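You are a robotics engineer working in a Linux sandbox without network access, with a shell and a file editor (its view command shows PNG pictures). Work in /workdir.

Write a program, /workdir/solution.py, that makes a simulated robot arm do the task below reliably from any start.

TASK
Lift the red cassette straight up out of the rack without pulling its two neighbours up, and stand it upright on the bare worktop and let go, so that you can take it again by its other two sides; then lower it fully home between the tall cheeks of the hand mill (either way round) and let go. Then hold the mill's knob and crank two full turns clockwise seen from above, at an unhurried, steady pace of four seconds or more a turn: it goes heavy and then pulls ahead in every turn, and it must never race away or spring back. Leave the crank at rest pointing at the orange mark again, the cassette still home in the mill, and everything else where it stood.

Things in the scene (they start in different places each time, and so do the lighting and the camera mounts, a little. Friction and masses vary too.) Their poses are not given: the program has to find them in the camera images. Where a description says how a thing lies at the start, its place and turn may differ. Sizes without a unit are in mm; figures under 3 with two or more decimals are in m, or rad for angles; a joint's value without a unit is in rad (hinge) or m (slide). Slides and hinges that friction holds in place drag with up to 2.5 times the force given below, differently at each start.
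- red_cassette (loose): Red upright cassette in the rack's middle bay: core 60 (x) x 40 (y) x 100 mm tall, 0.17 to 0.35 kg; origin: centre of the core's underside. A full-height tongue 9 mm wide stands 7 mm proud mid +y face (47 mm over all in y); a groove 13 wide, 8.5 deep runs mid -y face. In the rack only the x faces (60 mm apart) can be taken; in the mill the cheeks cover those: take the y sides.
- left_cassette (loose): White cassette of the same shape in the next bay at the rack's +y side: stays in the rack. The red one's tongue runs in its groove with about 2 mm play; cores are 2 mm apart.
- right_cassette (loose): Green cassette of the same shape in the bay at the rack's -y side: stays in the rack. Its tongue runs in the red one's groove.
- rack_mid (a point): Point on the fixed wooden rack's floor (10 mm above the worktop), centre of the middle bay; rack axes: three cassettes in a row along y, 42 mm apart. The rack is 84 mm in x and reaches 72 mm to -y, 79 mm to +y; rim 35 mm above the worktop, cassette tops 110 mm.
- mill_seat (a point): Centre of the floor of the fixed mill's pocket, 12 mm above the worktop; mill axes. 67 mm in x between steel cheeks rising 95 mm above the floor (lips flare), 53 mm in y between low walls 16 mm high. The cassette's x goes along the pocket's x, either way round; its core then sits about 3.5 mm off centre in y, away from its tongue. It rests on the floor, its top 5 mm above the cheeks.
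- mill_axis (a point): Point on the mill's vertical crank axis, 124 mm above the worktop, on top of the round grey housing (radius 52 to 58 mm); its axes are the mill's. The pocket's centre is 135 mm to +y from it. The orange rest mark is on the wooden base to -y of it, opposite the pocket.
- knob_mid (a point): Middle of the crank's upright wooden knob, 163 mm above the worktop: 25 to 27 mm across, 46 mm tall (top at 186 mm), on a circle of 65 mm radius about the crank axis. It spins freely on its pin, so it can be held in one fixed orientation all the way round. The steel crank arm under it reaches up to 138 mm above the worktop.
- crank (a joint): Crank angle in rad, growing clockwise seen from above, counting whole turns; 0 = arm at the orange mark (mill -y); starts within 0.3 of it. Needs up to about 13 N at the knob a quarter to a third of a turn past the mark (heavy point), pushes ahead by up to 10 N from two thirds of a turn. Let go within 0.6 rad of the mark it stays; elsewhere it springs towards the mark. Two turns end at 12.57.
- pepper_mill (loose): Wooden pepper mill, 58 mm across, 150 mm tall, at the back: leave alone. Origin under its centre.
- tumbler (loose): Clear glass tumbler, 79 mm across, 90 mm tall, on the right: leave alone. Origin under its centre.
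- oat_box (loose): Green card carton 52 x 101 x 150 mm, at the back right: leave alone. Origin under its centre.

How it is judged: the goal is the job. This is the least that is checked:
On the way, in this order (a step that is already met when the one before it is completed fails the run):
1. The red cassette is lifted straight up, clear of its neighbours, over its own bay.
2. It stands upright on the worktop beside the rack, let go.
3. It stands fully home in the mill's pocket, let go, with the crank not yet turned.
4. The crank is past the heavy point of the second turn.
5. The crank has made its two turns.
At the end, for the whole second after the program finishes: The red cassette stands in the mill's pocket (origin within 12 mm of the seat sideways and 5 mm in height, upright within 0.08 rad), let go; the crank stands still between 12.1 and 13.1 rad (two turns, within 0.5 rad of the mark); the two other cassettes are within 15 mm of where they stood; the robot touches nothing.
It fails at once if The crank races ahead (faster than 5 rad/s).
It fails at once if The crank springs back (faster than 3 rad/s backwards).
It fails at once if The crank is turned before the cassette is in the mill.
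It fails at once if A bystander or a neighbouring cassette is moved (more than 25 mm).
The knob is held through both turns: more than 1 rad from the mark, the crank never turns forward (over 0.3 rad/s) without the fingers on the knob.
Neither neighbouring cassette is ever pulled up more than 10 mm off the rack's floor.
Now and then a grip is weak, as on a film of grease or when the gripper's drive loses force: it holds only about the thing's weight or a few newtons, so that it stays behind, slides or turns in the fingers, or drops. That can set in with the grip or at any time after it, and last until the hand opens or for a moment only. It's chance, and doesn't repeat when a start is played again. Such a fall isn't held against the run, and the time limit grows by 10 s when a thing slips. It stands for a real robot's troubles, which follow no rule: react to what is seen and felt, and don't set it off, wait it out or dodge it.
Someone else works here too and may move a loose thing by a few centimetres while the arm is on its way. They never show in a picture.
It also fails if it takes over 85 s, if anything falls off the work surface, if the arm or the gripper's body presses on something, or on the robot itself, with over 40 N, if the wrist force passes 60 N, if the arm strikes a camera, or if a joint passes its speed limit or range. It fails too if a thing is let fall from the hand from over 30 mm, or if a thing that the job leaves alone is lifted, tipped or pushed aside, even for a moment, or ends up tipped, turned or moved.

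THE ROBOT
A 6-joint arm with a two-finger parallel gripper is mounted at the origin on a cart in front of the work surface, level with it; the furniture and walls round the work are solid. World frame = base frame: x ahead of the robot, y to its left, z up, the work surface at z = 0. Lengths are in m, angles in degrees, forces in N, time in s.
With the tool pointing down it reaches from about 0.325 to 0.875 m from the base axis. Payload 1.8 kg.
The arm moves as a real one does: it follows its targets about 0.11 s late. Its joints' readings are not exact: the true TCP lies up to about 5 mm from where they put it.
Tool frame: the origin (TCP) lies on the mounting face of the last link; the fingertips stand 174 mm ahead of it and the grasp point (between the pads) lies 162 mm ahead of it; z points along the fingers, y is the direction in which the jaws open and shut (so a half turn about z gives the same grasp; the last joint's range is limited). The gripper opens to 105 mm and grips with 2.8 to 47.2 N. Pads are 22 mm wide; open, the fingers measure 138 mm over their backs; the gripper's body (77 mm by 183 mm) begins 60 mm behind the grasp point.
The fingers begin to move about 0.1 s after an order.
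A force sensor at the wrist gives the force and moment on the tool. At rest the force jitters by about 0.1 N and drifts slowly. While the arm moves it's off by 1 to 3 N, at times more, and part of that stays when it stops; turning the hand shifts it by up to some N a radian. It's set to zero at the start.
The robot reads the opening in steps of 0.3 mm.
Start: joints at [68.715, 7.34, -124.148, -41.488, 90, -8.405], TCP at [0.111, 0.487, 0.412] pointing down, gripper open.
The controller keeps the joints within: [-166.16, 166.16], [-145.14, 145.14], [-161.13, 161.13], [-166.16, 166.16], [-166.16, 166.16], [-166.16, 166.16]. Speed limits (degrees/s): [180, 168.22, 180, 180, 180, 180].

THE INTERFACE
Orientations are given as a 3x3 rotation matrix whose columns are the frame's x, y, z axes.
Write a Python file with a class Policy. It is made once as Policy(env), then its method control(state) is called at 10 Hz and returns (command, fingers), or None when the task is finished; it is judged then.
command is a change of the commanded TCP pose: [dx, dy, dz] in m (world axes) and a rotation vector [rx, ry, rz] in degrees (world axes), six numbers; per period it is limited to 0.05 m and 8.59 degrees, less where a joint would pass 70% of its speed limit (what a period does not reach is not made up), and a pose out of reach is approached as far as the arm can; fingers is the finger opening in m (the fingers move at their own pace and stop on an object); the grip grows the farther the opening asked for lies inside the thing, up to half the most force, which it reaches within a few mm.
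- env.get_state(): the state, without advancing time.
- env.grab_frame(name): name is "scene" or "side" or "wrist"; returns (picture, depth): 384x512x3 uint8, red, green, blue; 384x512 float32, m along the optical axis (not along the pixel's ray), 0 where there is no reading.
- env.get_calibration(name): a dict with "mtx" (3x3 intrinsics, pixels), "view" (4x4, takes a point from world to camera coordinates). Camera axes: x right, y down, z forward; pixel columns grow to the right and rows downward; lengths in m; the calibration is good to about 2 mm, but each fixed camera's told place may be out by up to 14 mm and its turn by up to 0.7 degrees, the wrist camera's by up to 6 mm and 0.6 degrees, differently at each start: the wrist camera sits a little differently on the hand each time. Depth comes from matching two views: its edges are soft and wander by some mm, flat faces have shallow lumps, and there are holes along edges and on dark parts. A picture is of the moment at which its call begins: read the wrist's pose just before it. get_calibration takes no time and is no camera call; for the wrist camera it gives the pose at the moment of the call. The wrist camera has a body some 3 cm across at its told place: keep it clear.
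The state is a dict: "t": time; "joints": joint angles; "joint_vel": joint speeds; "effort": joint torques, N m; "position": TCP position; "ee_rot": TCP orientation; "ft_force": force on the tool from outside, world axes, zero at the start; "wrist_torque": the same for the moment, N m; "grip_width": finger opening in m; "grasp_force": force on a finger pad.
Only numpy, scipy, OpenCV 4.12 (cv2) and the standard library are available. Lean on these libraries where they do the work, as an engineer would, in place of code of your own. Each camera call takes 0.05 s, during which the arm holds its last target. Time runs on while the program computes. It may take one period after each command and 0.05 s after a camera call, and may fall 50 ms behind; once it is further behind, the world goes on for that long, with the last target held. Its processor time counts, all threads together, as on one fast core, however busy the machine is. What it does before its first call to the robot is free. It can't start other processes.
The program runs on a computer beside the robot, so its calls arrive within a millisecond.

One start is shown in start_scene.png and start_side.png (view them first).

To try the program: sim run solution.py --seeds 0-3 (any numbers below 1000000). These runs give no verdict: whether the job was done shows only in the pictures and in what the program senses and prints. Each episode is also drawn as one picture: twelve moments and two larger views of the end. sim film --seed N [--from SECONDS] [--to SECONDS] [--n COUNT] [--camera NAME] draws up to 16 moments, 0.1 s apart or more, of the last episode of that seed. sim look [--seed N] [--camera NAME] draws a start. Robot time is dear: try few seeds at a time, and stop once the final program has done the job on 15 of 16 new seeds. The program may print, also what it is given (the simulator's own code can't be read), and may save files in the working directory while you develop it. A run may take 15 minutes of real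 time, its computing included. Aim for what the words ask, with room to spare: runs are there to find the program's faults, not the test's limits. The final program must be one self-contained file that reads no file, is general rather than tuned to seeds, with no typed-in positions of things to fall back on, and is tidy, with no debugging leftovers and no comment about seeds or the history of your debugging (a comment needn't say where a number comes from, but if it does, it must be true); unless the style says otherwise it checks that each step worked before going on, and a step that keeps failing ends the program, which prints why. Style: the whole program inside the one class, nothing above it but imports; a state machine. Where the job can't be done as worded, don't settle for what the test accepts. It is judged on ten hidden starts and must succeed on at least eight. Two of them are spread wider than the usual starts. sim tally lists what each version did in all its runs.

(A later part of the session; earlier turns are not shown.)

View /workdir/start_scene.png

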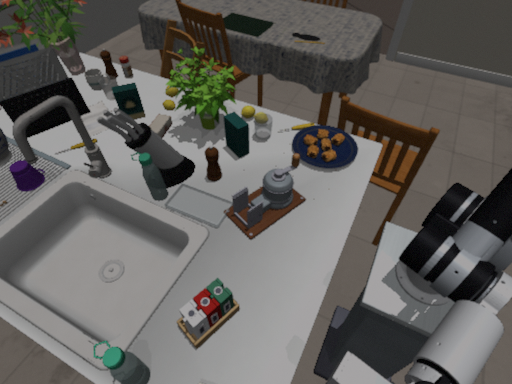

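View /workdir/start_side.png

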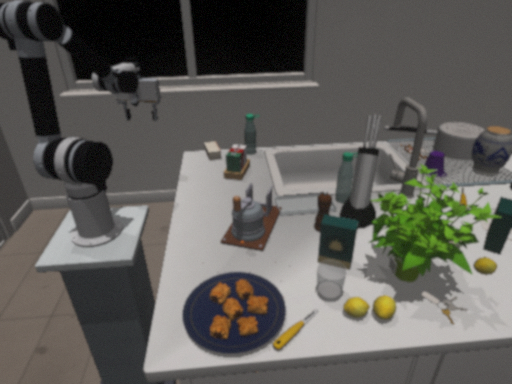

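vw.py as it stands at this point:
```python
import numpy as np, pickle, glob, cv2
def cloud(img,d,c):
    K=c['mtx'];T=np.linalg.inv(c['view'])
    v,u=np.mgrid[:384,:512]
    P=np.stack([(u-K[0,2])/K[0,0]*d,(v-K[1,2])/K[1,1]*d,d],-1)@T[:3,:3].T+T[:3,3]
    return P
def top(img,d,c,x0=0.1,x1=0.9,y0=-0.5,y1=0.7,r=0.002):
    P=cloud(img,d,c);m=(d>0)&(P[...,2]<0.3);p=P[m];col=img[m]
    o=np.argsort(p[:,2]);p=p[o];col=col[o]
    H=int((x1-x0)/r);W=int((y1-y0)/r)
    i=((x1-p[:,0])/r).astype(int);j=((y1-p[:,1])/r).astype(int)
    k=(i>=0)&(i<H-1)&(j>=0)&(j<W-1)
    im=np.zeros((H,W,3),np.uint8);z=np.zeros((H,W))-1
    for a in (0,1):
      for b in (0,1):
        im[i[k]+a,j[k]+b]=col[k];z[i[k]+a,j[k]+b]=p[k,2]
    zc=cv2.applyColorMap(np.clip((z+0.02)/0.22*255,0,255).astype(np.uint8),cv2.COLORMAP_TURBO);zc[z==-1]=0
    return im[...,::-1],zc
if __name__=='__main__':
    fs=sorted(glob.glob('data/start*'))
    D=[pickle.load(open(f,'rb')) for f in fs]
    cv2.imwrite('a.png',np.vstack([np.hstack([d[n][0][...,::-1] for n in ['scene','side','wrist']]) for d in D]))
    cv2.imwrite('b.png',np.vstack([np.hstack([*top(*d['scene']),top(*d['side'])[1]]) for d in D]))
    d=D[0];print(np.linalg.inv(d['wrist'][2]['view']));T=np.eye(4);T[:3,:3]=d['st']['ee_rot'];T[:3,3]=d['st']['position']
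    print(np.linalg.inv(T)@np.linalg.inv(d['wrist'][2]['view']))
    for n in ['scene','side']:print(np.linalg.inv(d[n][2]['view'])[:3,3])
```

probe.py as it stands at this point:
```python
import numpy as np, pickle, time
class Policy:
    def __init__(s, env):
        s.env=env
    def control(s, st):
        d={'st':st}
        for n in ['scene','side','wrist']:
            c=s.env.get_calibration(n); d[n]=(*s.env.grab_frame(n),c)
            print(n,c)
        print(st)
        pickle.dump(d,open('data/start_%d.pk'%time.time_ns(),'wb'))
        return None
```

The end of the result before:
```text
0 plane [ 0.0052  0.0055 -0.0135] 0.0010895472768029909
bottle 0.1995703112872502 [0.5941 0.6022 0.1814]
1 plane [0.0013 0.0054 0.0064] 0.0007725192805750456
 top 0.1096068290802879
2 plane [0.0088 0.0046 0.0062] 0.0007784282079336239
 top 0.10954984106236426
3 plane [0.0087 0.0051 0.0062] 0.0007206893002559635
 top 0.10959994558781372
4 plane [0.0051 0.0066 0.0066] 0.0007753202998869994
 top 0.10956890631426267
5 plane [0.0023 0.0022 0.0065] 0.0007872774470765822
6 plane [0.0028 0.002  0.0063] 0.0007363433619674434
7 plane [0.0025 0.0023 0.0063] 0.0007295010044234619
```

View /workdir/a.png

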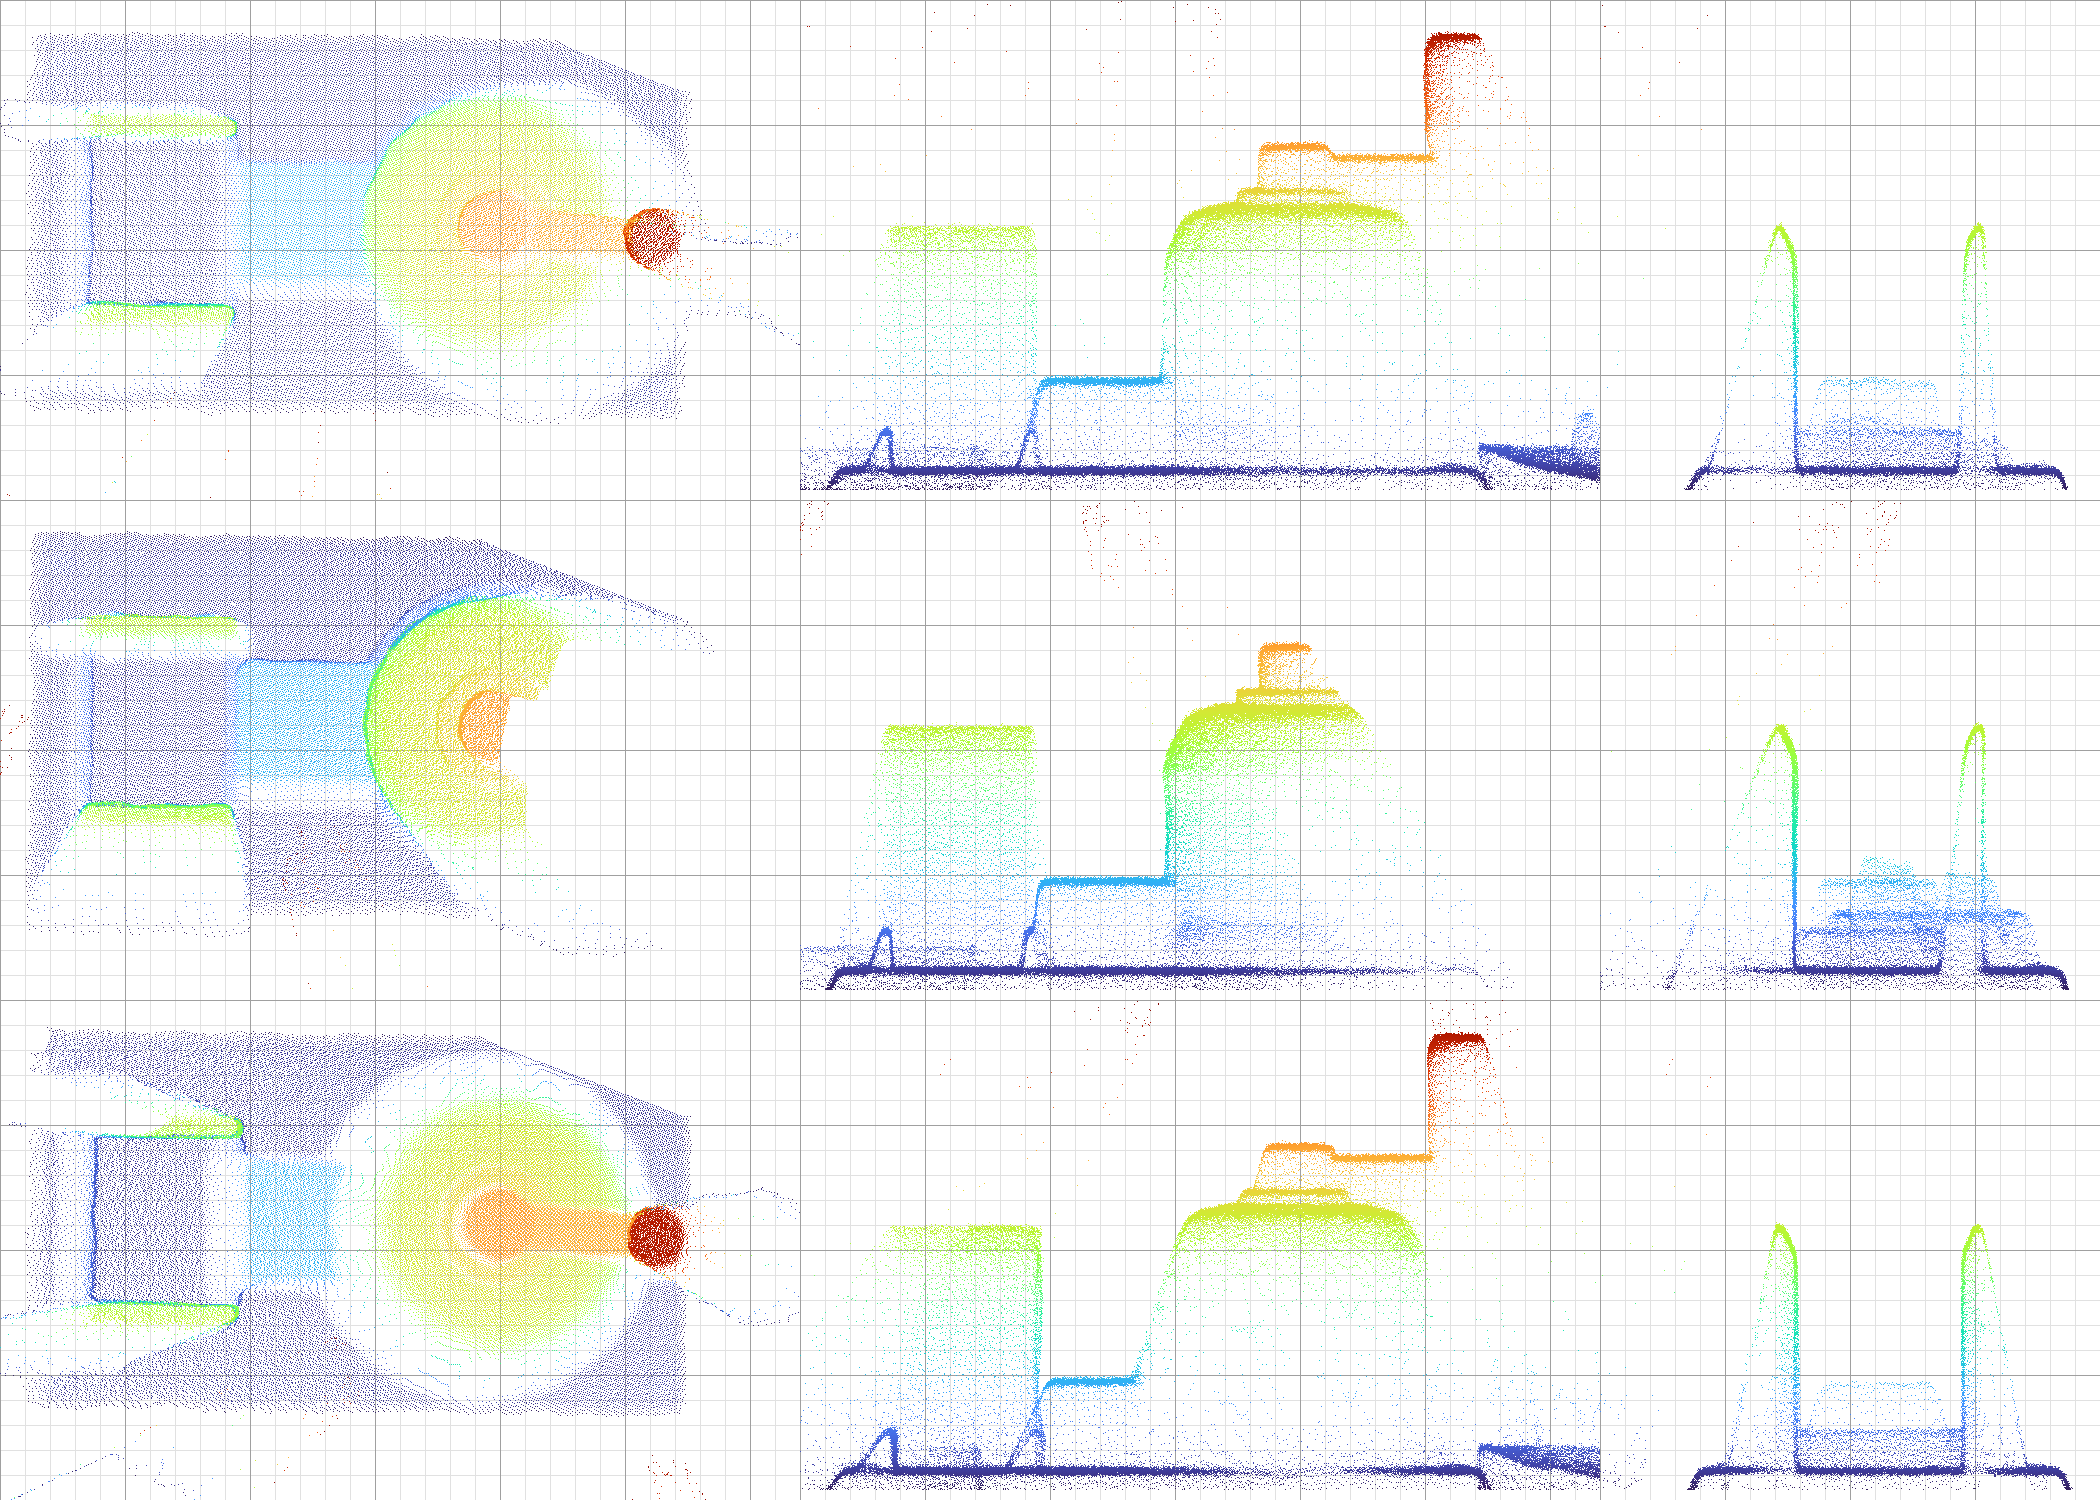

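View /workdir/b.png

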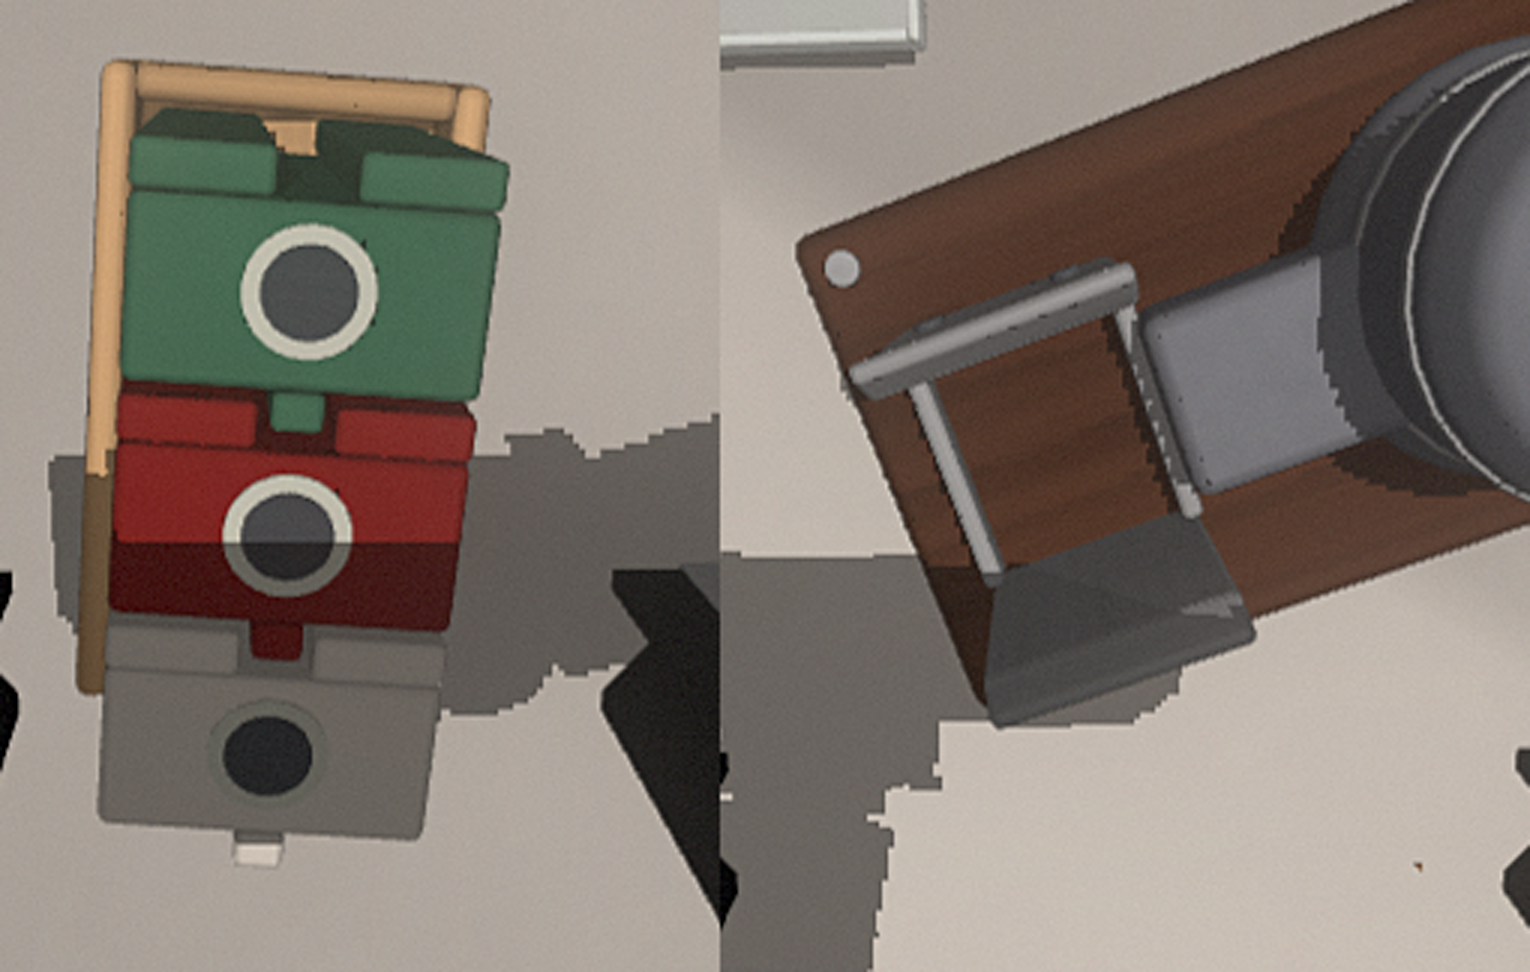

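```bash
cd /workdir; cat > v4.py <<'E'
from vw import *
from scipy import ndimage as ni
np.set_printoptions(precision=4,suppress=True,linewidth=150)
def redm(img):
    hsv=cv2.cvtColor(cv2.blur(img,(3,3)),cv2.COLOR_RGB2HSV);return ((hsv[...,0]<=5)|(hsv[...,0]>=172))&(hsv[...,1]>90)&(hsv[...,2]>20),hsv
ims=[]
S=[pickle.load(open(f,'rb'))['scene'] for f in sorted(glob.glob('data/start*'))]
D=pickle.load(open('data/p2_257.pk','rb'))
for img,d,c,*_ in S+D:
    m,hsv=redm(img);o=img[...,::-1].copy();o[m]=(255,0,255);ims.append(o)
    z=cloud(img,d,c)[...,2]
    k=m&(z>.09)&(z<.13)
    if k.any():print(k.sum(),np.percentile(hsv[k][:,1],[5,50,95]),np.percentile((hsv[k][:,0].astype(int)+90)%180-90,[5,50,95]))
    k=(z>.17)&(z<.2)&(hsv[...,1]>90)&(hsv[...,0]<20)
    if k.any():print('  knob',np.percentile(hsv[k][:,0],[5,50,95]))
cv2.imwrite('a.png',np.vstack([np.hstack(ims[i:i+4]) for i in (0,4,8)]))
for img,d,c,st in D[1:5]:
    m,_=redm(img);P=cloud(img,d,c);z=P[...,2]
    top=np.median(z[m&(z>.11)]);T=np.linalg.inv(c['view']);o=T[:3,3]
    ray=cloud(img,np.ones_like(d),c)-o;Q=o+ray*((top-o[2])/ray[...,2])[...,None]
    f=ni.binary_fill_holes(m);l,n=ni.label(f&~m);hole=l==np.argmax(np.bincount(l.ravel())[1:])+1
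    tm=ni.binary_closing((f&(abs(z-top)<.003))|hole,iterations=2)
    w=(1/abs(ray[...,2])**3)
    cen=np.average(Q[hole],0,w[hole]);q=Q[tm][:,:2]-cen[:2]
    C=np.cov(q.T,aweights=w[tm]);e,v=np.linalg.eigh(C);a=np.arctan(v[1,1]/v[0,1])
    r=q@np.array([[np.cos(a),-np.sin(a)],[np.sin(a),np.cos(a)]])
    print(cen,np.degrees(a),cv2.minAreaRect((q*1e3).astype('f4')),r.min(0),r.max(0),2*Q[hole][:,:2].std(0))
E
python3 v4.py
```

View /workdir/a.png

```text
309 [108.8 193.  207.6] [1. 1. 3.]
  knob [ 6.8 14.  14.2]
305 [ 96. 143. 156.] [1. 2. 4.]
  knob [12. 13. 13.]
227 [109.  200.  210.7] [1. 2. 5.]
  knob [ 9. 17. 17.]
355 [118.7 205.  211. ] [1. 1. 2.]
  knob [ 7.35 10.5  13.65]
227 [109.  200.  210.7] [1. 2. 5.]
  knob [ 9. 17. 17.]
3809 [125. 161. 176.] [1. 2. 4.]
3719 [135. 172. 181.] [1. 2. 4.]
7261 [142. 178. 191.] [1. 1. 3.]
  knob [0.  0.  7.5]
3900 [125. 171. 177.] [1. 2. 4.]
  knob [10. 11. 11.]
  knob [10. 11. 11.]
[0.4895 0.2653 0.1158] -3.957947086180171 ((1.4181194305419922, 0.7381210327148438), (45.637428283691406, 58.67628860473633), 86.57984161376953) [-0.0279 -0.0222] [0.0308 0.0237] [0.0114 0.0111]
[0.4978 0.2639 0.1158] -6.122937698051972 ((0.6150569915771484, -0.4969959259033203), (47.11865997314453, 57.25540542602539), 85.80118560791016) [-0.0282 -0.024 ] [0.03   0.0231] [0.0111 0.0112]
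[0.4976 0.2636 0.1156] -3.8732380252797842 ((0.1590404510498047, -0.9706783294677734), (48.03115463256836, 57.892662048339844), 85.75450897216797) [-0.0287 -0.0251] [0.0292 0.023 ] [0.0111 0.0112]
[0.4941 0.2663 0.1158] -4.990096983561277 ((1.2812747955322266, 0.2531776428222656), (45.77755355834961, 58.37760925292969), 86.20518493652344) [-0.0279 -0.0228] [0.0309 0.0233] [0.0112 0.0112]
```

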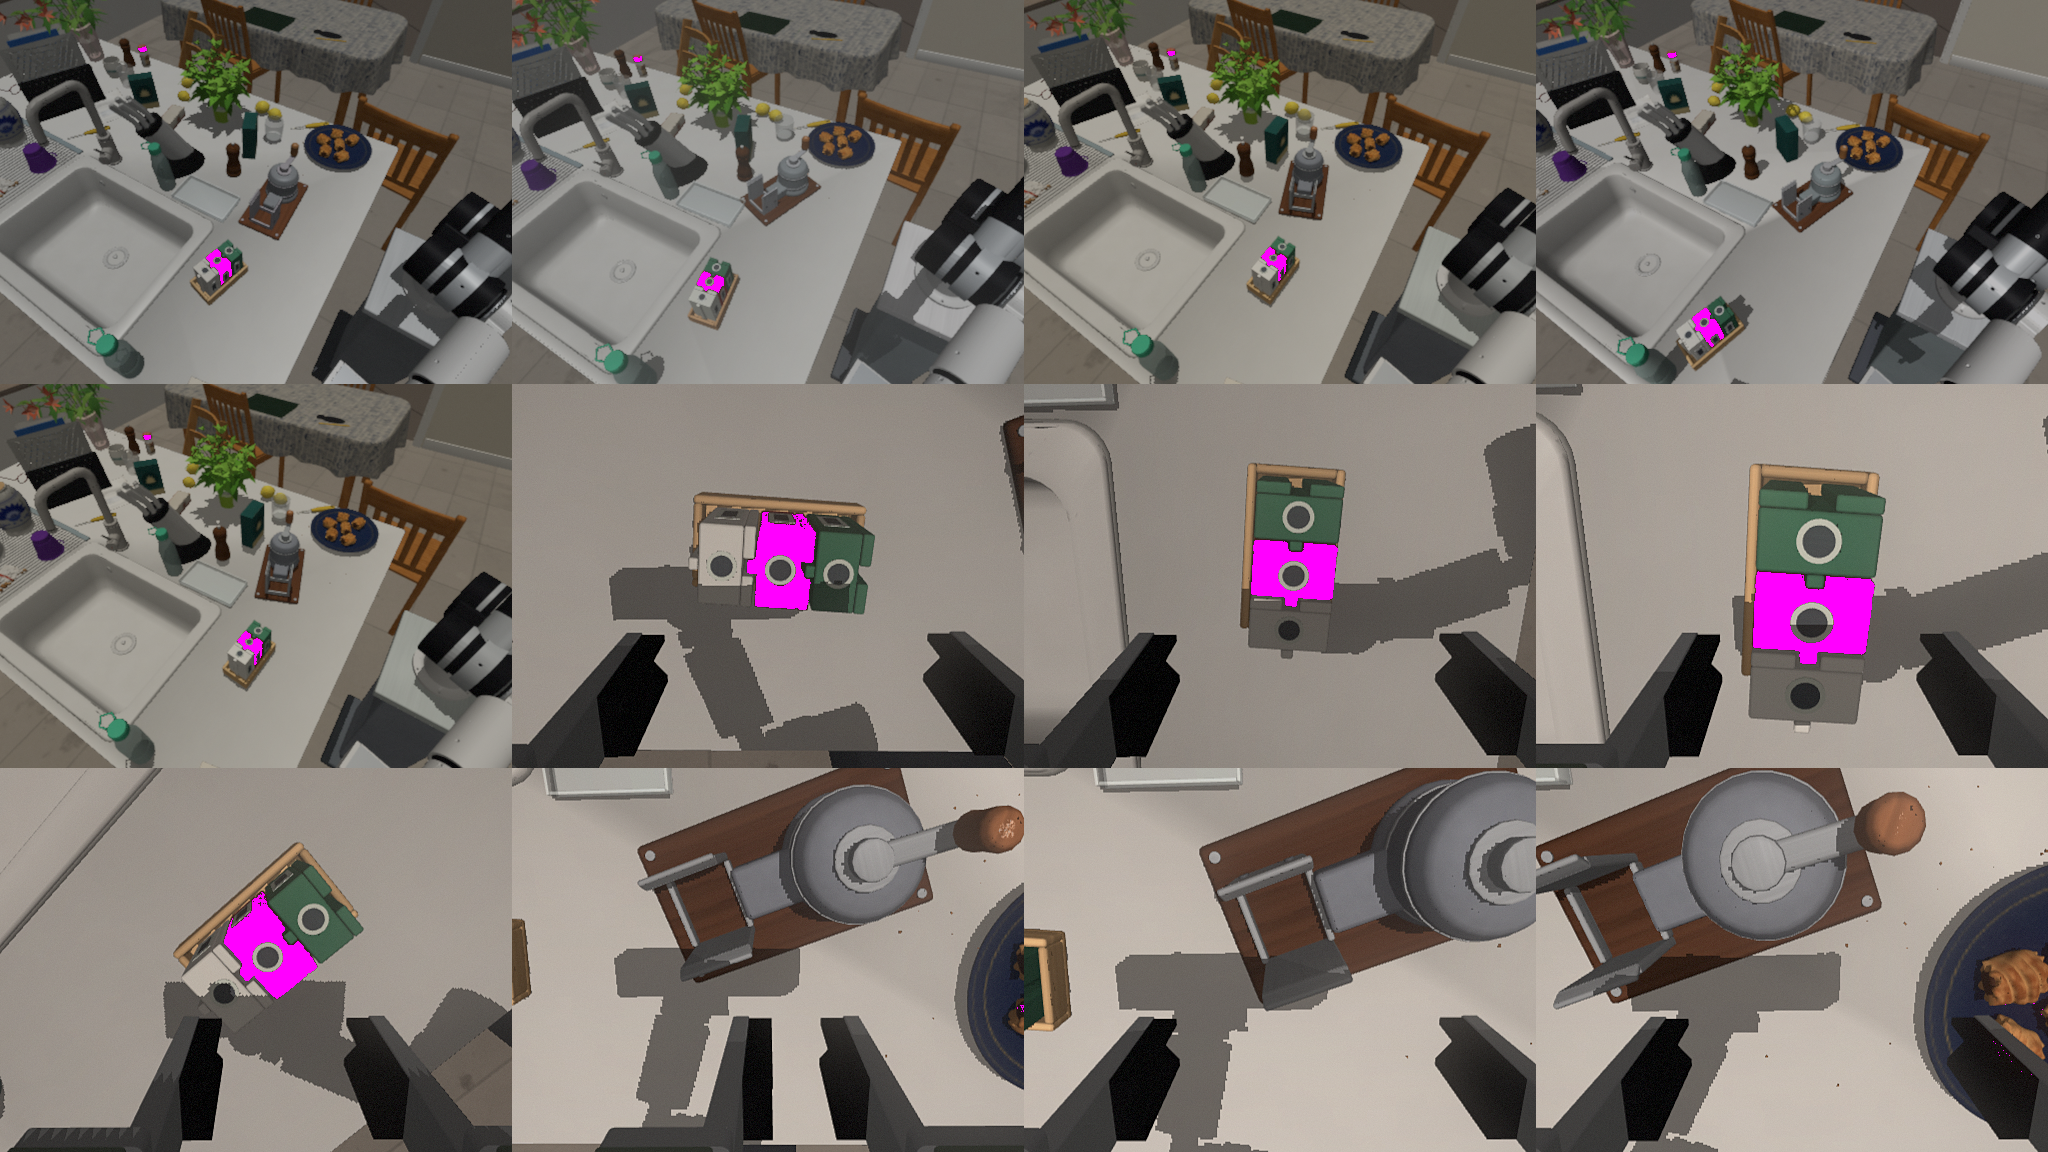

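```bash
cd /workdir; cat > solution.py <<'E'
from types import SimpleNamespace

import cv2
import numpy as np
from scipy import ndimage
from scipy.spatial.transform import Rotation


class Policy:
    """Moves the red cassette from the rack into the hand mill and cranks two turns.

    A state machine: every state is a generator that yields one command per control
    period and returns the name of the next state. Lengths are in m and angles in rad.
    The hand's pose is kept as its grasp point, the heading of the tool's x axis and
    its pitch about the jaw axis (0 = pointing down).
    """

    class Failed(Exception):
        """The job cannot go on."""

    PERIOD = 0.1
    MAX_VISITS = 5

    GRASP_REACH = 0.162
    OPEN = 0.105
    WRIST_RANGE = np.radians(160)
    TRAVEL_HEIGHT = 0.26

    CASSETTE_X, CASSETTE_Y, CASSETTE_Z = 0.060, 0.047, 0.100
    RACK_TOP = 0.110
    RACK_GRIP_DEPTH = 0.032
    MILL_GRIP_DEPTH = 0.027

    POCKET_OFFSET = 0.135
    POCKET_FLOOR = 0.012
    CHEEK_TOP = 0.110
    HUB_TOP = 0.142
    KNOB_MID, KNOB_TOP = 0.163, 0.186
    CRANK_RADIUS = 0.065
    TURN_TIME = 5.5

    def __init__(self, env):
        self.env = env
        self.state = env.get_state()
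        rot = self.state["ee_rot"]
        self.point = self.state["position"] + self.GRASP_REACH * rot[:, 2]
        self.heading = np.arctan2(rot[1, 0], rot[0, 0])
        self.pitch = 0.0
        self.sent = (self.state["position"].copy(), rot.copy())
        self.wrist_zero = self.heading + np.radians(self.state["joints"][5] - self.state["joints"][0])
        self.fingers = self.OPEN
        self.camera_fix = np.eye(4)
        self.floor = 0.0
        self.held = None
        self.machine = self.run()

    def control(self, state):
        self.state = state
        return next(self.machine, None)

    def run(self):
        name, visits = "survey", {}
        try:
            while name != "done":
                visits[name] = visits.get(name, 0) + 1
                if visits[name] > self.MAX_VISITS:
                    raise self.Failed(f"step '{name}' keeps failing")
                self.say(name)
                name = yield from getattr(self, name)()
            self.say("done")
        except self.Failed as why:
            self.say(f"giving up: {why}")

    def say(self, text):
        print(f"{self.state['t']:5.1f} s  {text}")

    # ------------------------------------------------------------------ states

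    def survey(self):
        """Find the rack, the mill and the free worktop roughly, in the scene camera."""
        yield self.command()
        view = self.look("scene")
        rack = self.find_red(view, self.RACK_TOP - 0.015, self.RACK_TOP + 0.015)
        if rack is None:
            return "survey"
        self.rack = rack
        self.heights = self.height_map(view)
        self.mill = self.find_mill_roughly(view)
        if self.mill is None:
            return "survey"
        return "calibrate"

    def calibrate(self):
        """Correct the wrist camera's mounting from two looks at one cassette."""
        row = self.find_row_heading()
        heading = self.reachable_heading(self.rack, row - np.pi / 2)
        first = heading + np.clip(self.heading - heading, -2.4, 2.4)
        if abs(first - heading) < 1.5:
            first = heading - np.copysign(1.5, heading)
        self.camera_fix = np.eye(4)
        views = []
        for turn in (first, heading):
            yield from self.move([*self.rack, 0.215], turn)
            yield from self.wait(0.4)
            views.append(self.look())
        if not self.fit_camera(views):
            return "calibrate"
        self.cassette = self.find_cassette(self.unproject(views[1].frame))
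        self.rack, self.rack_yaw = self.cassette.xy, self.cassette.yaw
        self.floor = self.cassette.z - self.RACK_TOP
        self.spot = self.find_free_spot()
        return "take_from_rack"

    def take_from_rack(self):
        """Grip the x faces and draw the cassette straight up out of its neighbours."""
        found = self.cassette
        heading = self.nearest_heading(found.xy, found.yaw + np.pi / 2)
        if not (yield from self.grip(found, heading, self.CASSETTE_X, self.RACK_GRIP_DEPTH)):
            return "recover"
        start = self.point.copy()
        yield from self.move(start + [0, 0, 0.045], speed=0.05)
        if not (yield from self.grip_is_sound()):
            if self.holding():
                yield from self.lower_until_supported(start[2] + self.held.slid)
            return "recover"
        yield from self.move(start + [0, 0, self.CASSETTE_Z + 0.018], speed=0.09)
        yield from self.grip_is_sound()
        if not self.holding():
            return "recover"
        if self.held.slid > 0.004:
            yield from self.move(self.point + [0, 0, self.held.slid])
        return "stand_down"

    def stand_down(self):
        """Stand the cassette on the free spot of the worktop and let go."""
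        yield from self.move([*self.spot, self.point[2]], speed=0.2, stop=self.lost)
        if self.holding():
            yield from self.lower_until_supported(self.floor + self.held.below)
        yield from self.release()
        return "measure_mill"

    def measure_mill(self):
        """Measure the crank axis and the pocket with the wrist camera."""
        self.mill = yield from self.look_at_mill()
        self.cassette = SimpleNamespace(xy=self.spot, yaw=self.rack_yaw)
        return "take_from_worktop"

    def take_from_worktop(self):
        """Grip the standing cassette by its tongue and groove sides."""
        found = self.cassette
        heading = self.nearest_heading(found.xy, found.yaw)
        yield from self.move([*found.xy, 0.2], heading)
        yield from self.wait(0.4)
        found = self.find_cassette(self.look())
        if found is None:
            return "recover"
        heading = self.nearest_heading(found.xy, found.yaw)
        if not (yield from self.grip(found, heading, self.CASSETTE_Y, self.MILL_GRIP_DEPTH)):
            return "recover"
        start = self.point.copy()
        yield from self.move(start + [0, 0, 0.015], speed=0.05)
        if not (yield from self.grip_is_sound()):
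            if self.holding():
                yield from self.lower_until_supported(start[2] + self.held.slid)
            return "recover"
        return "insert"

    def insert(self):
        """Lower the cassette between the cheeks until it rests on the pocket's floor."""
        mill = self.mill
        heading = self.nearest_heading(mill.pocket, mill.yaw)
        over = mill.floor + self.CHEEK_TOP + 0.018 + self.held.below
        yield from self.move([*self.point[:2], over], stop=self.lost)
        yield from self.move([*mill.pocket, over], heading, speed=0.25, stop=self.lost)
        yield from self.grip_is_sound()
        if not self.holding():
            return "recover"
        xy = mill.pocket - self.turned(self.held.offset, heading)
        yield from self.move([*xy, over - 0.008])
        home = mill.floor + self.POCKET_FLOOR + self.held.below
        yield from self.lower_until_supported(home, speed=0.05)
        self.say(f"stopped {1e3 * (self.point[2] - home):.1f} mm above the seat")
        yield from self.release()
        return "check_seat"

    def check_seat(self):
        yield from self.wait(0.3)
        found = self.find_cassette(self.look())
        self.say(f"{found} {self.mill}")
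        return "take_knob"

    def recover(self):
        yield from self.release()
        raise self.Failed("lost the cassette")

    def take_knob(self):
        """Close the fingers on the knob, jaws along the mill's y axis."""
        mill = self.mill
        heading = self.nearest_heading(mill.axis, mill.yaw)
        clear = mill.floor + self.KNOB_TOP + 0.04
        yield from self.move([*self.point[:2], max(self.point[2], clear)])
        self.fingers = 0.06
        yield from self.move([*mill.knob, clear + 0.02], heading)
        yield from self.wait(0.4)
        knob = self.find_disc(self.look(), mill.knob, 0.04, self.KNOB_TOP)
        if knob is None:
            return "take_knob"
        self.say(f"knob {knob} {mill.knob} r={np.linalg.norm(knob - mill.axis)}")
        yield from self.move([*knob, mill.floor + self.KNOB_MID], speed=0.1, stop=self.pressed(12))
        yield from self.wait(0.3)
        self.force_zero = self.state["ft_force"].copy()
        yield from self.close(0.026)
        return "crank"

    def crank(self):
        """Carry the knob round twice, yielding to any force along the crank arm."""
        mill = self.mill
        start = self.crank_angle(self.point[:2])
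        centre = self.point[:2] - self.CRANK_RADIUS * self.crank_arm(start)
        sweep = 4 * np.pi - start
        for share in self.profile(sweep * self.TURN_TIME / (2 * np.pi), ramp=0.6):
            angle = start + share * sweep
            force = (self.state["ft_force"] - self.force_zero)[:2]
            arm = self.state["position"][:2] - centre
            arm /= np.linalg.norm(arm)
            centre = centre + arm * np.clip(0.00005 * (force @ arm), -0.0005, 0.0005)
            self.point[:2] = centre + self.CRANK_RADIUS * self.crank_arm(angle)
            yield self.command()
        yield from self.wait(0.4)
        self.fingers = 0.06
        yield from self.wait(0.6)
        yield from self.move(self.point + [0, 0, 0.06])
        return "check_end"

    def check_end(self):
        self.fingers = self.OPEN
        mill = yield from self.look_at_mill()
        self.say(f"crank at {self.crank_angle(mill.knob):.2f} rad from the mark")
        return "done"

    # ------------------------------------------------------------------ handling

    def grip(self, found, heading, width, depth):
        """Come down over an upright cassette and close on it; True if it is in hand."""
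        self.fingers = width + 0.03
        yield from self.move([*found.xy, found.z + 0.03], heading)
        yield from self.wait(0.3)
        again = self.find_cassette(self.look())
        if again is None:
            return False
        self.say(f"second look {1e3 * (again.xy - found.xy)} {np.degrees(again.yaw - found.yaw):.1f}")
        heading = self.nearest_heading(again.xy, heading + self.half_turns(again.yaw - found.yaw))
        yield from self.move([*again.xy, self.point[2]], heading)
        if not (yield from self.move([*again.xy, again.z - depth], speed=0.1, stop=self.pressed(10))):
            return False
        yield from self.wait(0.3)
        yield from self.close(width)
        self.held = SimpleNamespace(width=width, depth=depth, slid=0.0, below=self.CASSETTE_Z - depth)
        return self.holding()

    def close(self, width):
        self.fingers = width - 0.012
        yield from self.wait(0.3)
        for _ in range(15):
            before = self.state["grip_width"]
            yield self.command()
            if abs(self.state["grip_width"] - before) < 0.0004:
                break
        yield from self.wait(0.1)

    def holding(self):
        return abs(self.state["grip_width"] - self.held.width) < 0.005

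    def lost(self):
        return not self.holding()

    def grip_is_sound(self):
        """Measure how the cassette sits in the hand; True if it has not slid or tipped."""
        yield from self.wait(0.3)
        if not self.holding():
            return False
        found = self.find_cassette(self.look(level=False))
        if found is None:
            return False
        point = self.measured_point()
        held = self.held
        held.offset = self.turned(found.xy - point[:2], -self.heading)
        held.slid = held.depth - (found.z - point[2])
        held.below = self.CASSETTE_Z - held.depth + held.slid
        self.say(f"in hand {1e3 * held.offset} slid {1e3 * held.slid:.1f} tilt {found.tilt:.3f} "
                 f"yaw {np.degrees(found.yaw - self.heading):.1f}")
        return held.slid < 0.004 and found.tilt < 0.06

    def lower_until_supported(self, z, speed=0.12):
        """Lower the hand to about height z; True if the load came to rest there."""
        xy = self.point[:2].copy()
        if not (yield from self.move([*xy, min(z + 0.005, self.point[2])], speed=speed, stop=self.pressed(8))):
            return False
        yield from self.wait(0.2)
        return not (yield from self.move([*xy, z - 0.006], speed=0.012, stop=self.pressed(3)))

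    def release(self):
        """Open the fingers and rise clear of the cassette."""
        self.fingers = self.held.width + 0.03
        yield from self.wait(0.6)
        yield from self.move([*self.point[:2], max(self.point[2], self.floor + 0.17)], speed=0.2)

    def look_at_mill(self):
        mill = self.mill
        xy = mill.axis + self.turned([-0.01, 0.04], mill.yaw)
        self.fingers = self.OPEN
        yield from self.move([*self.point[:2], max(self.point[2], 0.22)])
        yield from self.move([*xy, 0.285], self.nearest_heading(xy, mill.yaw))
        yield from self.wait(0.4)
        return self.find_mill(self.look())

    # ------------------------------------------------------------------ motion

    def command(self):
        """The step from the pose last sent to the pose now wanted."""
        rot = Rotation.from_euler("ZYX", [self.heading, self.pitch, np.pi]).as_matrix()
        tcp = self.point - self.GRASP_REACH * rot[:, 2]
        turn = Rotation.from_matrix(rot @ self.sent[1].T).as_rotvec(degrees=True)
        step = np.r_[tcp - self.sent[0], turn]
        self.sent = (tcp, rot)
        return step, self.fingers

    def wait(self, seconds):
        for _ in range(round(seconds / self.PERIOD)):
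            yield self.command()

    def profile(self, cruise, ramp):
        """Share of the way at each period: an even speed, eased in and out."""
        flat, ease = (max(1, int(np.ceil(t / self.PERIOD))) for t in (cruise, ramp))
        speed = np.convolve(np.ones(flat), np.hanning(ease + 2)[1:-1])
        return np.cumsum(speed) / speed.sum()

    def move(self, point, heading=None, pitch=None, speed=0.3, stop=None):
        """Move in a straight line; False if the test `stop` ended it early."""
        start = np.r_[self.point, self.heading, self.pitch]
        goal = np.r_[point, start[3] if heading is None else heading, start[4] if pitch is None else pitch]
        way = goal - start
        length = np.linalg.norm(way[:3])
        cruise = max(length / speed, np.linalg.norm(way[3:]) / 1.3)
        ramp = np.clip(4 * length / max(cruise, self.PERIOD), 0.1, 0.5) if abs(way[3]) < 0.2 else 0.5
        for share in self.profile(cruise, min(ramp, cruise + self.PERIOD)):
            pose = start + share * way
            self.point, self.heading, self.pitch = pose[:3], pose[3], pose[4]
            yield self.command()
            if stop is not None and stop():
                return False
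        return True

    def pressed(self, newtons):
        """A test for being pushed up by so much more than now."""
        zero = self.state["ft_force"][2]
        return lambda: self.state["ft_force"][2] - zero > newtons

    def measured_point(self):
        return self.state["position"] + self.GRASP_REACH * self.state["ee_rot"][:, 2]

    def wrist_angle(self, xy, heading):
        """The last joint's angle, roughly, with the tool pointing down at xy."""
        return np.arctan2(xy[1], xy[0]) - 0.13 - heading + self.wrist_zero

    def reachable_heading(self, xy, wanted):
        """`wanted`, or the same grasp half a turn away if the last joint cannot get there."""
        options = wanted + np.pi * np.array([0, -1, 1, -2, 2])
        return next(h for h in options if abs(self.wrist_angle(xy, h)) < self.WRIST_RANGE)

    def nearest_heading(self, xy, wanted):
        return self.reachable_heading(xy, self.heading + self.half_turns(wanted - self.heading))

    # ------------------------------------------------------------------ geometry

    @staticmethod
    def half_turns(angle):
        """An angle modulo half a turn, between -pi/2 and pi/2."""
        return (angle + np.pi / 2) % np.pi - np.pi / 2

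    @staticmethod
    def turned(xy, angle):
        c, s = np.cos(angle), np.sin(angle)
        return np.asarray(xy) @ np.array([[c, s], [-s, c]])

    def crank_arm(self, angle):
        return self.turned([0.0, -1.0], self.mill.yaw - angle)

    def crank_angle(self, knob):
        x, y = self.turned(knob - self.mill.axis, -self.mill.yaw)
        return np.arctan2(-x, -y)

    # ------------------------------------------------------------------ vision

    def look(self, camera="wrist", level=True):
        state = self.env.get_state()
        calibration = self.env.get_calibration(camera)
        picture, depth = self.env.grab_frame(camera)
        tool = np.eye(4)
        tool[:3, :3], tool[:3, 3] = state["ee_rot"], state["position"]
        frame = SimpleNamespace(camera=camera, picture=picture, depth=depth, mtx=calibration["mtx"],
                                pose=np.linalg.inv(calibration["view"]), tool=tool)
        return self.unproject(frame, level)

    def unproject(self, frame, level=True):
        """World points of a frame, their heights above the worktop and their colours."""
        pose = frame.pose
        if frame.camera == "wrist":
            pose = frame.tool @ self.camera_fix @ np.linalg.inv(frame.tool) @ pose
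        rows, columns = np.indices(frame.depth.shape, dtype=np.float32)
        pixels = np.dstack([columns, rows, np.ones_like(rows)])
        rays = cv2.transform(pixels, pose[:3, :3] @ np.linalg.inv(frame.mtx))
        depth = cv2.medianBlur(frame.depth, 3)
        points = rays * np.where(depth > 0, depth, np.nan)[..., None] + pose[:3, 3].astype(np.float32)
        plane = self.fit_worktop(points) if level else np.array([0.0, 0.0, self.floor])
        height = points[..., 2] - points[..., :2] @ plane[:2].astype(np.float32) - np.float32(plane[2])
        hsv = cv2.cvtColor(cv2.blur(frame.picture, (3, 3)), cv2.COLOR_RGB2HSV)
        return SimpleNamespace(frame=frame, eye=pose[:3, 3], rays=rays, points=points,
                               plane=plane, height=height, hsv=hsv)

    def fit_worktop(self, points):
        """The plane z = a x + b y + c of the worktop, as (a, b, c)."""
        points = points[::4, ::4].reshape(-1, 3).astype(float)
        points = points[(abs(points[:, 2]) < 0.03) & (abs(np.hypot(*points[:, :2].T) - 0.6) < 0.3)]
        if len(points) < 200:
            return np.array([0.0, 0.0, self.floor])
        counts, edges = np.histogram(points[:, 2], np.arange(-0.03, 0.031, 0.003))
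        plane = np.array([0.0, 0.0, edges[counts.argmax()] + 0.0015])
        design = np.c_[points[:, :2], np.ones(len(points))]
        for band in (0.005, 0.004, 0.003, 0.002, 0.002):
            near = abs(design @ plane - points[:, 2]) < band
            plane = np.linalg.lstsq(design[near], points[near, 2], rcond=None)[0]
        return plane

    def fit_camera(self, views):
        """Find the camera's tilt and shift on the hand that make two views agree."""
        turns = views[0].frame.tool[:2, :2] - views[1].frame.tool[:2, :2]
        lean = np.linalg.solve(turns, views[0].plane[:2] - views[1].plane[:2])
        self.camera_fix[:3, :3] = Rotation.from_rotvec([lean[1], -lean[0], 0]).as_matrix()
        fixed = [self.unproject(view.frame) for view in views]
        found = [self.find_cassette(view) for view in fixed]
        if found[0] is None or found[1] is None:
            return False
        self.camera_fix[:2, 3] = np.linalg.solve(turns, found[1].xy - found[0].xy)
        self.say(f"camera {lean} {self.camera_fix[:2, 3]} planes {fixed[0].plane} {fixed[1].plane}")
        return np.linalg.norm(self.camera_fix[:2, 3]) < 0.015

    @staticmethod
    def largest(mask):
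        labels, count = ndimage.label(mask)
        return labels == 1 + np.bincount(labels.ravel())[1:].argmax() if count else mask

    @staticmethod
    def is_red(view):
        hue, saturation, value = cv2.split(view.hsv)
        return ((hue <= 5) | (hue >= 172)) & (saturation > 80) & (value > 15)

    def find_red(self, view, low, high):
        """Rough xy of the largest red patch within reach between two heights."""
        within = np.hypot(view.points[..., 0], view.points[..., 1]) < 0.9
        patch = self.largest(self.is_red(view) & within & (view.height > low) & (view.height < high))
        return np.median(view.points[patch][:, :2], axis=0).astype(float) if patch.sum() > 25 else None

    def find_cassette(self, view):
        """Pose of the upright red cassette from the ring and outline of its top, or None."""
        red = self.largest(self.is_red(view) & ~(view.height < 0.03))
        z = view.points[..., 2]
        if np.isfinite(z[red]).sum() < 400:
            return None
        filled = ndimage.binary_fill_holes(red)
        labels, _ = ndimage.label(filled & ~red)
        best = None
        for label in 1 + np.flatnonzero(np.bincount(labels.ravel())[1:] > 200):
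            hole = labels == label
            if np.isfinite(z[hole]).sum() > 50 and (best is None or np.nanmedian(z[hole]) > best[0]):
                best = (np.nanmedian(z[hole]), hole)
        if best is None:
            return None
        top, ring = best
        flat = view.eye[:2] + view.rays[..., :2] * ((top - view.eye[2]) / view.rays[..., 2:])
        centre, radius = cv2.minEnclosingCircle((1e3 * flat[ring]).astype(np.float32))
        if not 9 < radius < 14:
            return None
        xy = np.array(centre) / 1e3
        face = view.points[filled & (np.linalg.norm(view.points[..., :2] - xy, axis=2) < 0.017)].astype(float)
        slope = np.linalg.lstsq(np.c_[face[:, :2] - xy, np.ones(len(face))], face[:, 2], rcond=None)[0]
        level = abs(z - (view.points[..., :2] - xy) @ slope[:2] - slope[2]) < 0.003
        outline = self.largest(ndimage.binary_opening(filled & level))
        _, size, angle = cv2.minAreaRect((1e3 * flat[outline]).astype(np.float32))
        yaw = self.half_turns(np.radians(angle + (90 if size[0] < size[1] else 0)))
        return SimpleNamespace(xy=xy, z=float(top), yaw=yaw, tilt=np.linalg.norm(slope[:2] - view.plane[:2]),
                               height=float(np.nanmedian(view.height[ring])), size=size)

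    CELL = 0.005
    MAP_HALF = 1.0

    def height_map(self, view):
        """Greatest height seen in each cell of a grid over the worktop; -1 where unseen."""
        size = round(2 * self.MAP_HALF / self.CELL)
        seen = (abs(view.points[..., :2]) < self.MAP_HALF - self.CELL).all(axis=2) & (view.height < 0.3)
        cells = np.round((view.points[seen][:, :2] + self.MAP_HALF) / self.CELL).astype(int)
        heights = np.full((size, size), -1, np.float32)
        np.maximum.at(heights, tuple(cells.T), view.height[seen])
        return np.where(heights == -1, cv2.dilate(heights, np.ones((3, 3))), heights)

    def map_xy(self):
        return np.moveaxis(np.indices(self.heights.shape), 0, -1) * self.CELL - self.MAP_HALF

    def find_row_heading(self):
        """Rough heading of the rack's x axis, from the block of three cassette tops."""
        xy = self.map_xy()
        near = np.linalg.norm(xy - self.rack, axis=2) < 0.08
        tops = xy[self.largest(near & (abs(self.heights - self.RACK_TOP) < 0.012))]
        across = np.linalg.eigh(np.cov(tops.T))[1][:, 0]
        return self.half_turns(np.arctan2(across[1], across[0]))

    def find_mill_roughly(self, view):
        """Find the housing as a lone disc in the height map, then the cheeks around it."""
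        xy = self.map_xy()
        radius = np.hypot(*np.mgrid[-18:19, -18:19]) * self.CELL
        disc, moat = (radius < 0.045).astype(np.float32), ((radius > 0.07) & (radius < 0.09)).astype(np.float32)
        score = (cv2.filter2D((abs(self.heights - 0.122) < 0.025).astype(np.float32), -1, disc / disc.sum())
                 - cv2.filter2D((self.heights > 0.08).astype(np.float32), -1, moat / moat.sum()))
        score[(abs(np.linalg.norm(xy, axis=2) - 0.6) > 0.25) | (np.linalg.norm(xy - self.rack, axis=2) < 0.13)] = 0
        if score.max() < 0.4:
            return None
        axis = xy[self.largest(score > 0.9 * score.max())].mean(axis=0)
        walls = xy[(abs(self.heights - 0.085) < 0.035) & (np.linalg.norm(xy - axis, axis=2) < 0.19)] - axis
        base = xy[(abs(self.heights - 0.03) < 0.025) & (np.linalg.norm(xy - axis, axis=2) < 0.19)] - axis

        def evidence(yaw):
            x, y = self.turned(walls, -yaw).T
            cheeks = (abs(y - self.POCKET_OFFSET) < 0.035) & (abs(abs(x) - 0.038) < 0.012)
            return min((cheeks & (x > 0)).sum(), (cheeks & (x < 0)).sum())

        yaws = np.radians(np.arange(-180, 180, 2))
        votes = ndimage.gaussian_filter1d([float(evidence(yaw)) for yaw in yaws], 1, mode="wrap")
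        self.say(f"rough mill {axis} {score.max():.2f} {np.degrees(yaws[votes.argmax()]):.0f} {votes.max():.0f}")
        return SimpleNamespace(axis=axis, yaw=yaws[votes.argmax()]) if votes.max() > 5 else None

    def find_disc(self, view, near, within, height):
        """Centre of a small round top at the given height, or None."""
        close = np.linalg.norm(view.points[..., :2] - near, axis=2) < within
        patch = self.largest(ndimage.binary_opening(close & (abs(view.height - height) < 0.0025), iterations=2))
        if patch.sum() < 100:
            return None
        return view.points[ndimage.binary_fill_holes(patch) & np.isfinite(view.height)][:, :2].mean(axis=0, dtype=float)

    def find_mill(self, view):
        """Crank axis, pocket and knob from a wrist view of the whole mill, or None."""
        axis = self.find_disc(view, self.mill.axis, 0.045, self.HUB_TOP + 0.0005)
        if axis is None:
            return None
        knob = self.find_disc(view, axis, 0.09, self.KNOB_TOP)
        rims = view.points[abs(view.height - self.CHEEK_TOP) < 0.004][:, :2] - axis
        yaw = self.mill.yaw
        for _ in range(2):
            x, y = self.turned(rims, -yaw).T
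            middles = []
            for side in (-1, 1):
                rim = (abs(y - self.POCKET_OFFSET) < 0.05) & (abs(side * x - 0.04) < 0.025)
                if rim.sum() < 40 or knob is None:
                    return None
                middles.append([np.median(x[rim]), np.percentile(y[rim], [3, 97]).mean()])
            pocket = self.turned(np.mean(middles, axis=0), yaw)
            yaw = np.arctan2(-pocket[0], pocket[1])
        self.say(f"mill {axis} yaw {np.degrees(yaw):.1f} {np.round(middles, 4).tolist()} r {np.linalg.norm(knob - axis):.4f}")
        pocket = axis + (pocket + self.turned([0, self.POCKET_OFFSET], yaw)) / 2
        return SimpleNamespace(axis=axis, yaw=yaw, pocket=pocket, knob=knob, floor=view.plane @ [*pocket, 1])

    def find_free_spot(self):
        """The place on bare worktop, with room for the hand, that keeps the carrying short."""
        xy = self.map_xy()
        bare = ndimage.binary_closing(abs(self.heights) < 0.006)
        room = ndimage.distance_transform_edt(bare) * self.CELL
        pocket = self.mill.axis + self.turned([0, self.POCKET_OFFSET], self.mill.yaw)
        cost = np.linalg.norm(xy - self.rack, axis=2) + 0.5 * np.linalg.norm(xy - pocket, axis=2)
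        cost += 10 * np.maximum(0.1 - room, 0)
        cost[(room < 0.06) | (abs(np.linalg.norm(xy, axis=2) - 0.59) > 0.2)] = np.inf
        if np.isinf(cost.min()):
            raise self.Failed("no bare worktop to stand the cassette on")
        best = np.unravel_index(cost.argmin(), cost.shape)
        self.say(f"spot {xy[best]} room {room[best]:.3f} rack {self.rack}")
        return xy[best]
E
cat > mkdev.py <<'E'
import sys
src=open('solution.py').read().replace('class Policy:','class Base:')
extra=open(sys.argv[1]).read() if len(sys.argv)>1 else 'Mid=Base\n'
src+='\n'+extra+'''
import pickle,time as _t
np.set_printoptions(precision=4,suppress=True)
class Policy(Mid):
    def __init__(s,env):
        s.L=[];s.F=[];s.name='';s.notes=[];super().__init__(env)
    def say(s,t):
        if hasattr(s,t): s.name=t
        s.notes.append((s.state['t'],t));super().say(t)
    def look(s,*a,**k):
        v=super().look(*a,**k);s.F.append((s.state['t'],s.name,vars(v.frame),s.camera_fix.copy()));return v
    def dump(s):
        f='data/run_%d.pk'%(_t.time_ns()//1000%10**10);print('saved',f);pickle.dump((s.L,s.F,{k:v for k,v in vars(s).items() if k in('mill','rack','spot','floor')},s.notes),open(f,'wb'))
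    def control(s,st):
        s.L.append((s.name,st,s.point.copy(),s.heading,s.fingers))
        try: r=super().control(st)
        except Exception: s.dump();raise
        if r is None or 84<st['t']<84.2: s.dump()
        return r
'''
open('dev.py','w').write(src)
E
cat > off.py <<'E'
import pickle,glob,numpy as np,time
from types import SimpleNamespace as N
from solution import Policy
np.set_printoptions(precision=4,suppress=True)
def mk(st):
    return Policy(N(get_state=lambda:st))
def fr(cam,img,d,c,st):
    T=np.eye(4);T[:3,:3]=st['ee_rot'];T[:3,3]=st['position']
    return N(camera=cam,picture=img,depth=d,mtx=c['mtx'],pose=np.linalg.inv(c['view']),tool=T)
if __name__=='__main__':
  for f in sorted(glob.glob('data/start*')):
    d=pickle.load(open(f,'rb'));p=mk(d['st']);t=time.time()
    v=p.unproject(fr('scene',*d['scene'],d['st']));p.rack=p.find_red(v,.095,.125);p.heights=p.height_map(v);p.mill=p.find_mill_roughly(v);print(np.degrees(p.find_row_heading()));p.find_free_spot();print(time.time()-t)
  D=pickle.load(open('data/p2_257.pk','rb'))
  V=[p.unproject(fr('wrist',*x)) for x in D[1:]]
  p.fit_camera(V[:2])
  for x in D[1:5]: t=time.time();print(p.find_cassette(p.unproject(fr('wrist',*x))),time.time()-t)
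  p.mill=N(axis=np.array([.585,-.14]),yaw=.33)
  for x in (D[5],D[7]):print(p.find_mill(p.unproject(fr('wrist',*x))))
E
python3 off.py
```

```text
  0.0 s  rough mill [ 0.55   -0.0794] 0.89 2 47
-11.999470812058975
  0.0 s  spot [0.4  0.18] room 0.101 rack [0.535  0.3039]
0.0970160961151123
  0.0 s  rough mill [ 0.5378 -0.1196] 0.87 -24 50
10.138236259029796
  0.0 s  spot [0.5   0.165] room 0.100 rack [0.5378 0.3512]
0.07235026359558105
  0.0 s  rough mill [ 0.61   -0.1425] 0.95 20 34
-2.214978224566197
  0.0 s  spot [0.41  0.085] room 0.100 rack [0.4925 0.259 ]
0.06731605529785156
  0.0 s  rough mill [ 0.5158 -0.1077] 0.85 -22 52
-15.820118361442958
  0.0 s  spot [0.53 0.3 ] room 0.101 rack [0.5343 0.4843]
0.06389284133911133
  0.0 s  camera [-0.0032 -0.0039] [0.0022 0.0038] planes [0.0045 0.0016 0.0037] [0.0045 0.0016 0.0037]
namespace(xy=array([0.4929, 0.2604]), z=0.11670571565628052, yaw=np.float64(-0.060122592663247154), tilt=np.float64(0.027566414964511603), height=0.11038292944431305, size=(46.038368225097656, 58.63935852050781)) 0.03510093688964844
namespace(xy=array([0.4929, 0.2604]), z=0.11679664254188538, yaw=np.float64(-0.05691588039468343), tilt=np.float64(0.09270485040087678), height=0.11044981330633163, size=(47.76784896850586, 57.870338439941406)) 0.03717994689941406
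namespace(xy=array([0.493 , 0.2604]), z=0.11645908653736115, yaw=np.float64(-0.06945976860311909), tilt=np.float64(0.1003879927192043), height=0.11040972918272018, size=(47.23691940307617, 58.65057373046875)) 0.0365903377532959
namespace(xy=array([0.4931, 0.2604]), z=0.1167229413986206, yaw=np.float64(-0.06444117468691957), tilt=np.float64(0.12335504122171584), height=0.1103871688246727, size=(44.83834457397461, 58.41389846801758)) 0.0367579460144043
  0.0 s  mill [ 0.5966 -0.1396] yaw 20.2 [[-0.0395, 0.1348], [0.0395, 0.1335]] r 0.0636
namespace(axis=array([ 0.5966, -0.1396]), yaw=np.float64(0.35225643455577554), pocket=array([ 0.5502, -0.0133]), knob=array([ 0.6146, -0.2006]), floor=np.float64(0.006335745489452033))
  0.0 s  mill [ 0.5976 -0.1408] yaw 20.5 [[-0.0391, 0.1345], [0.0391, 0.1186]] r 0.0636
namespace(axis=array([ 0.5976, -0.1408]), yaw=np.float64(0.3574378450777453), pocket=array([ 0.5518, -0.0183]), knob=array([ 0.6152, -0.2019]), floor=np.float64(0.006018277912603843))
```

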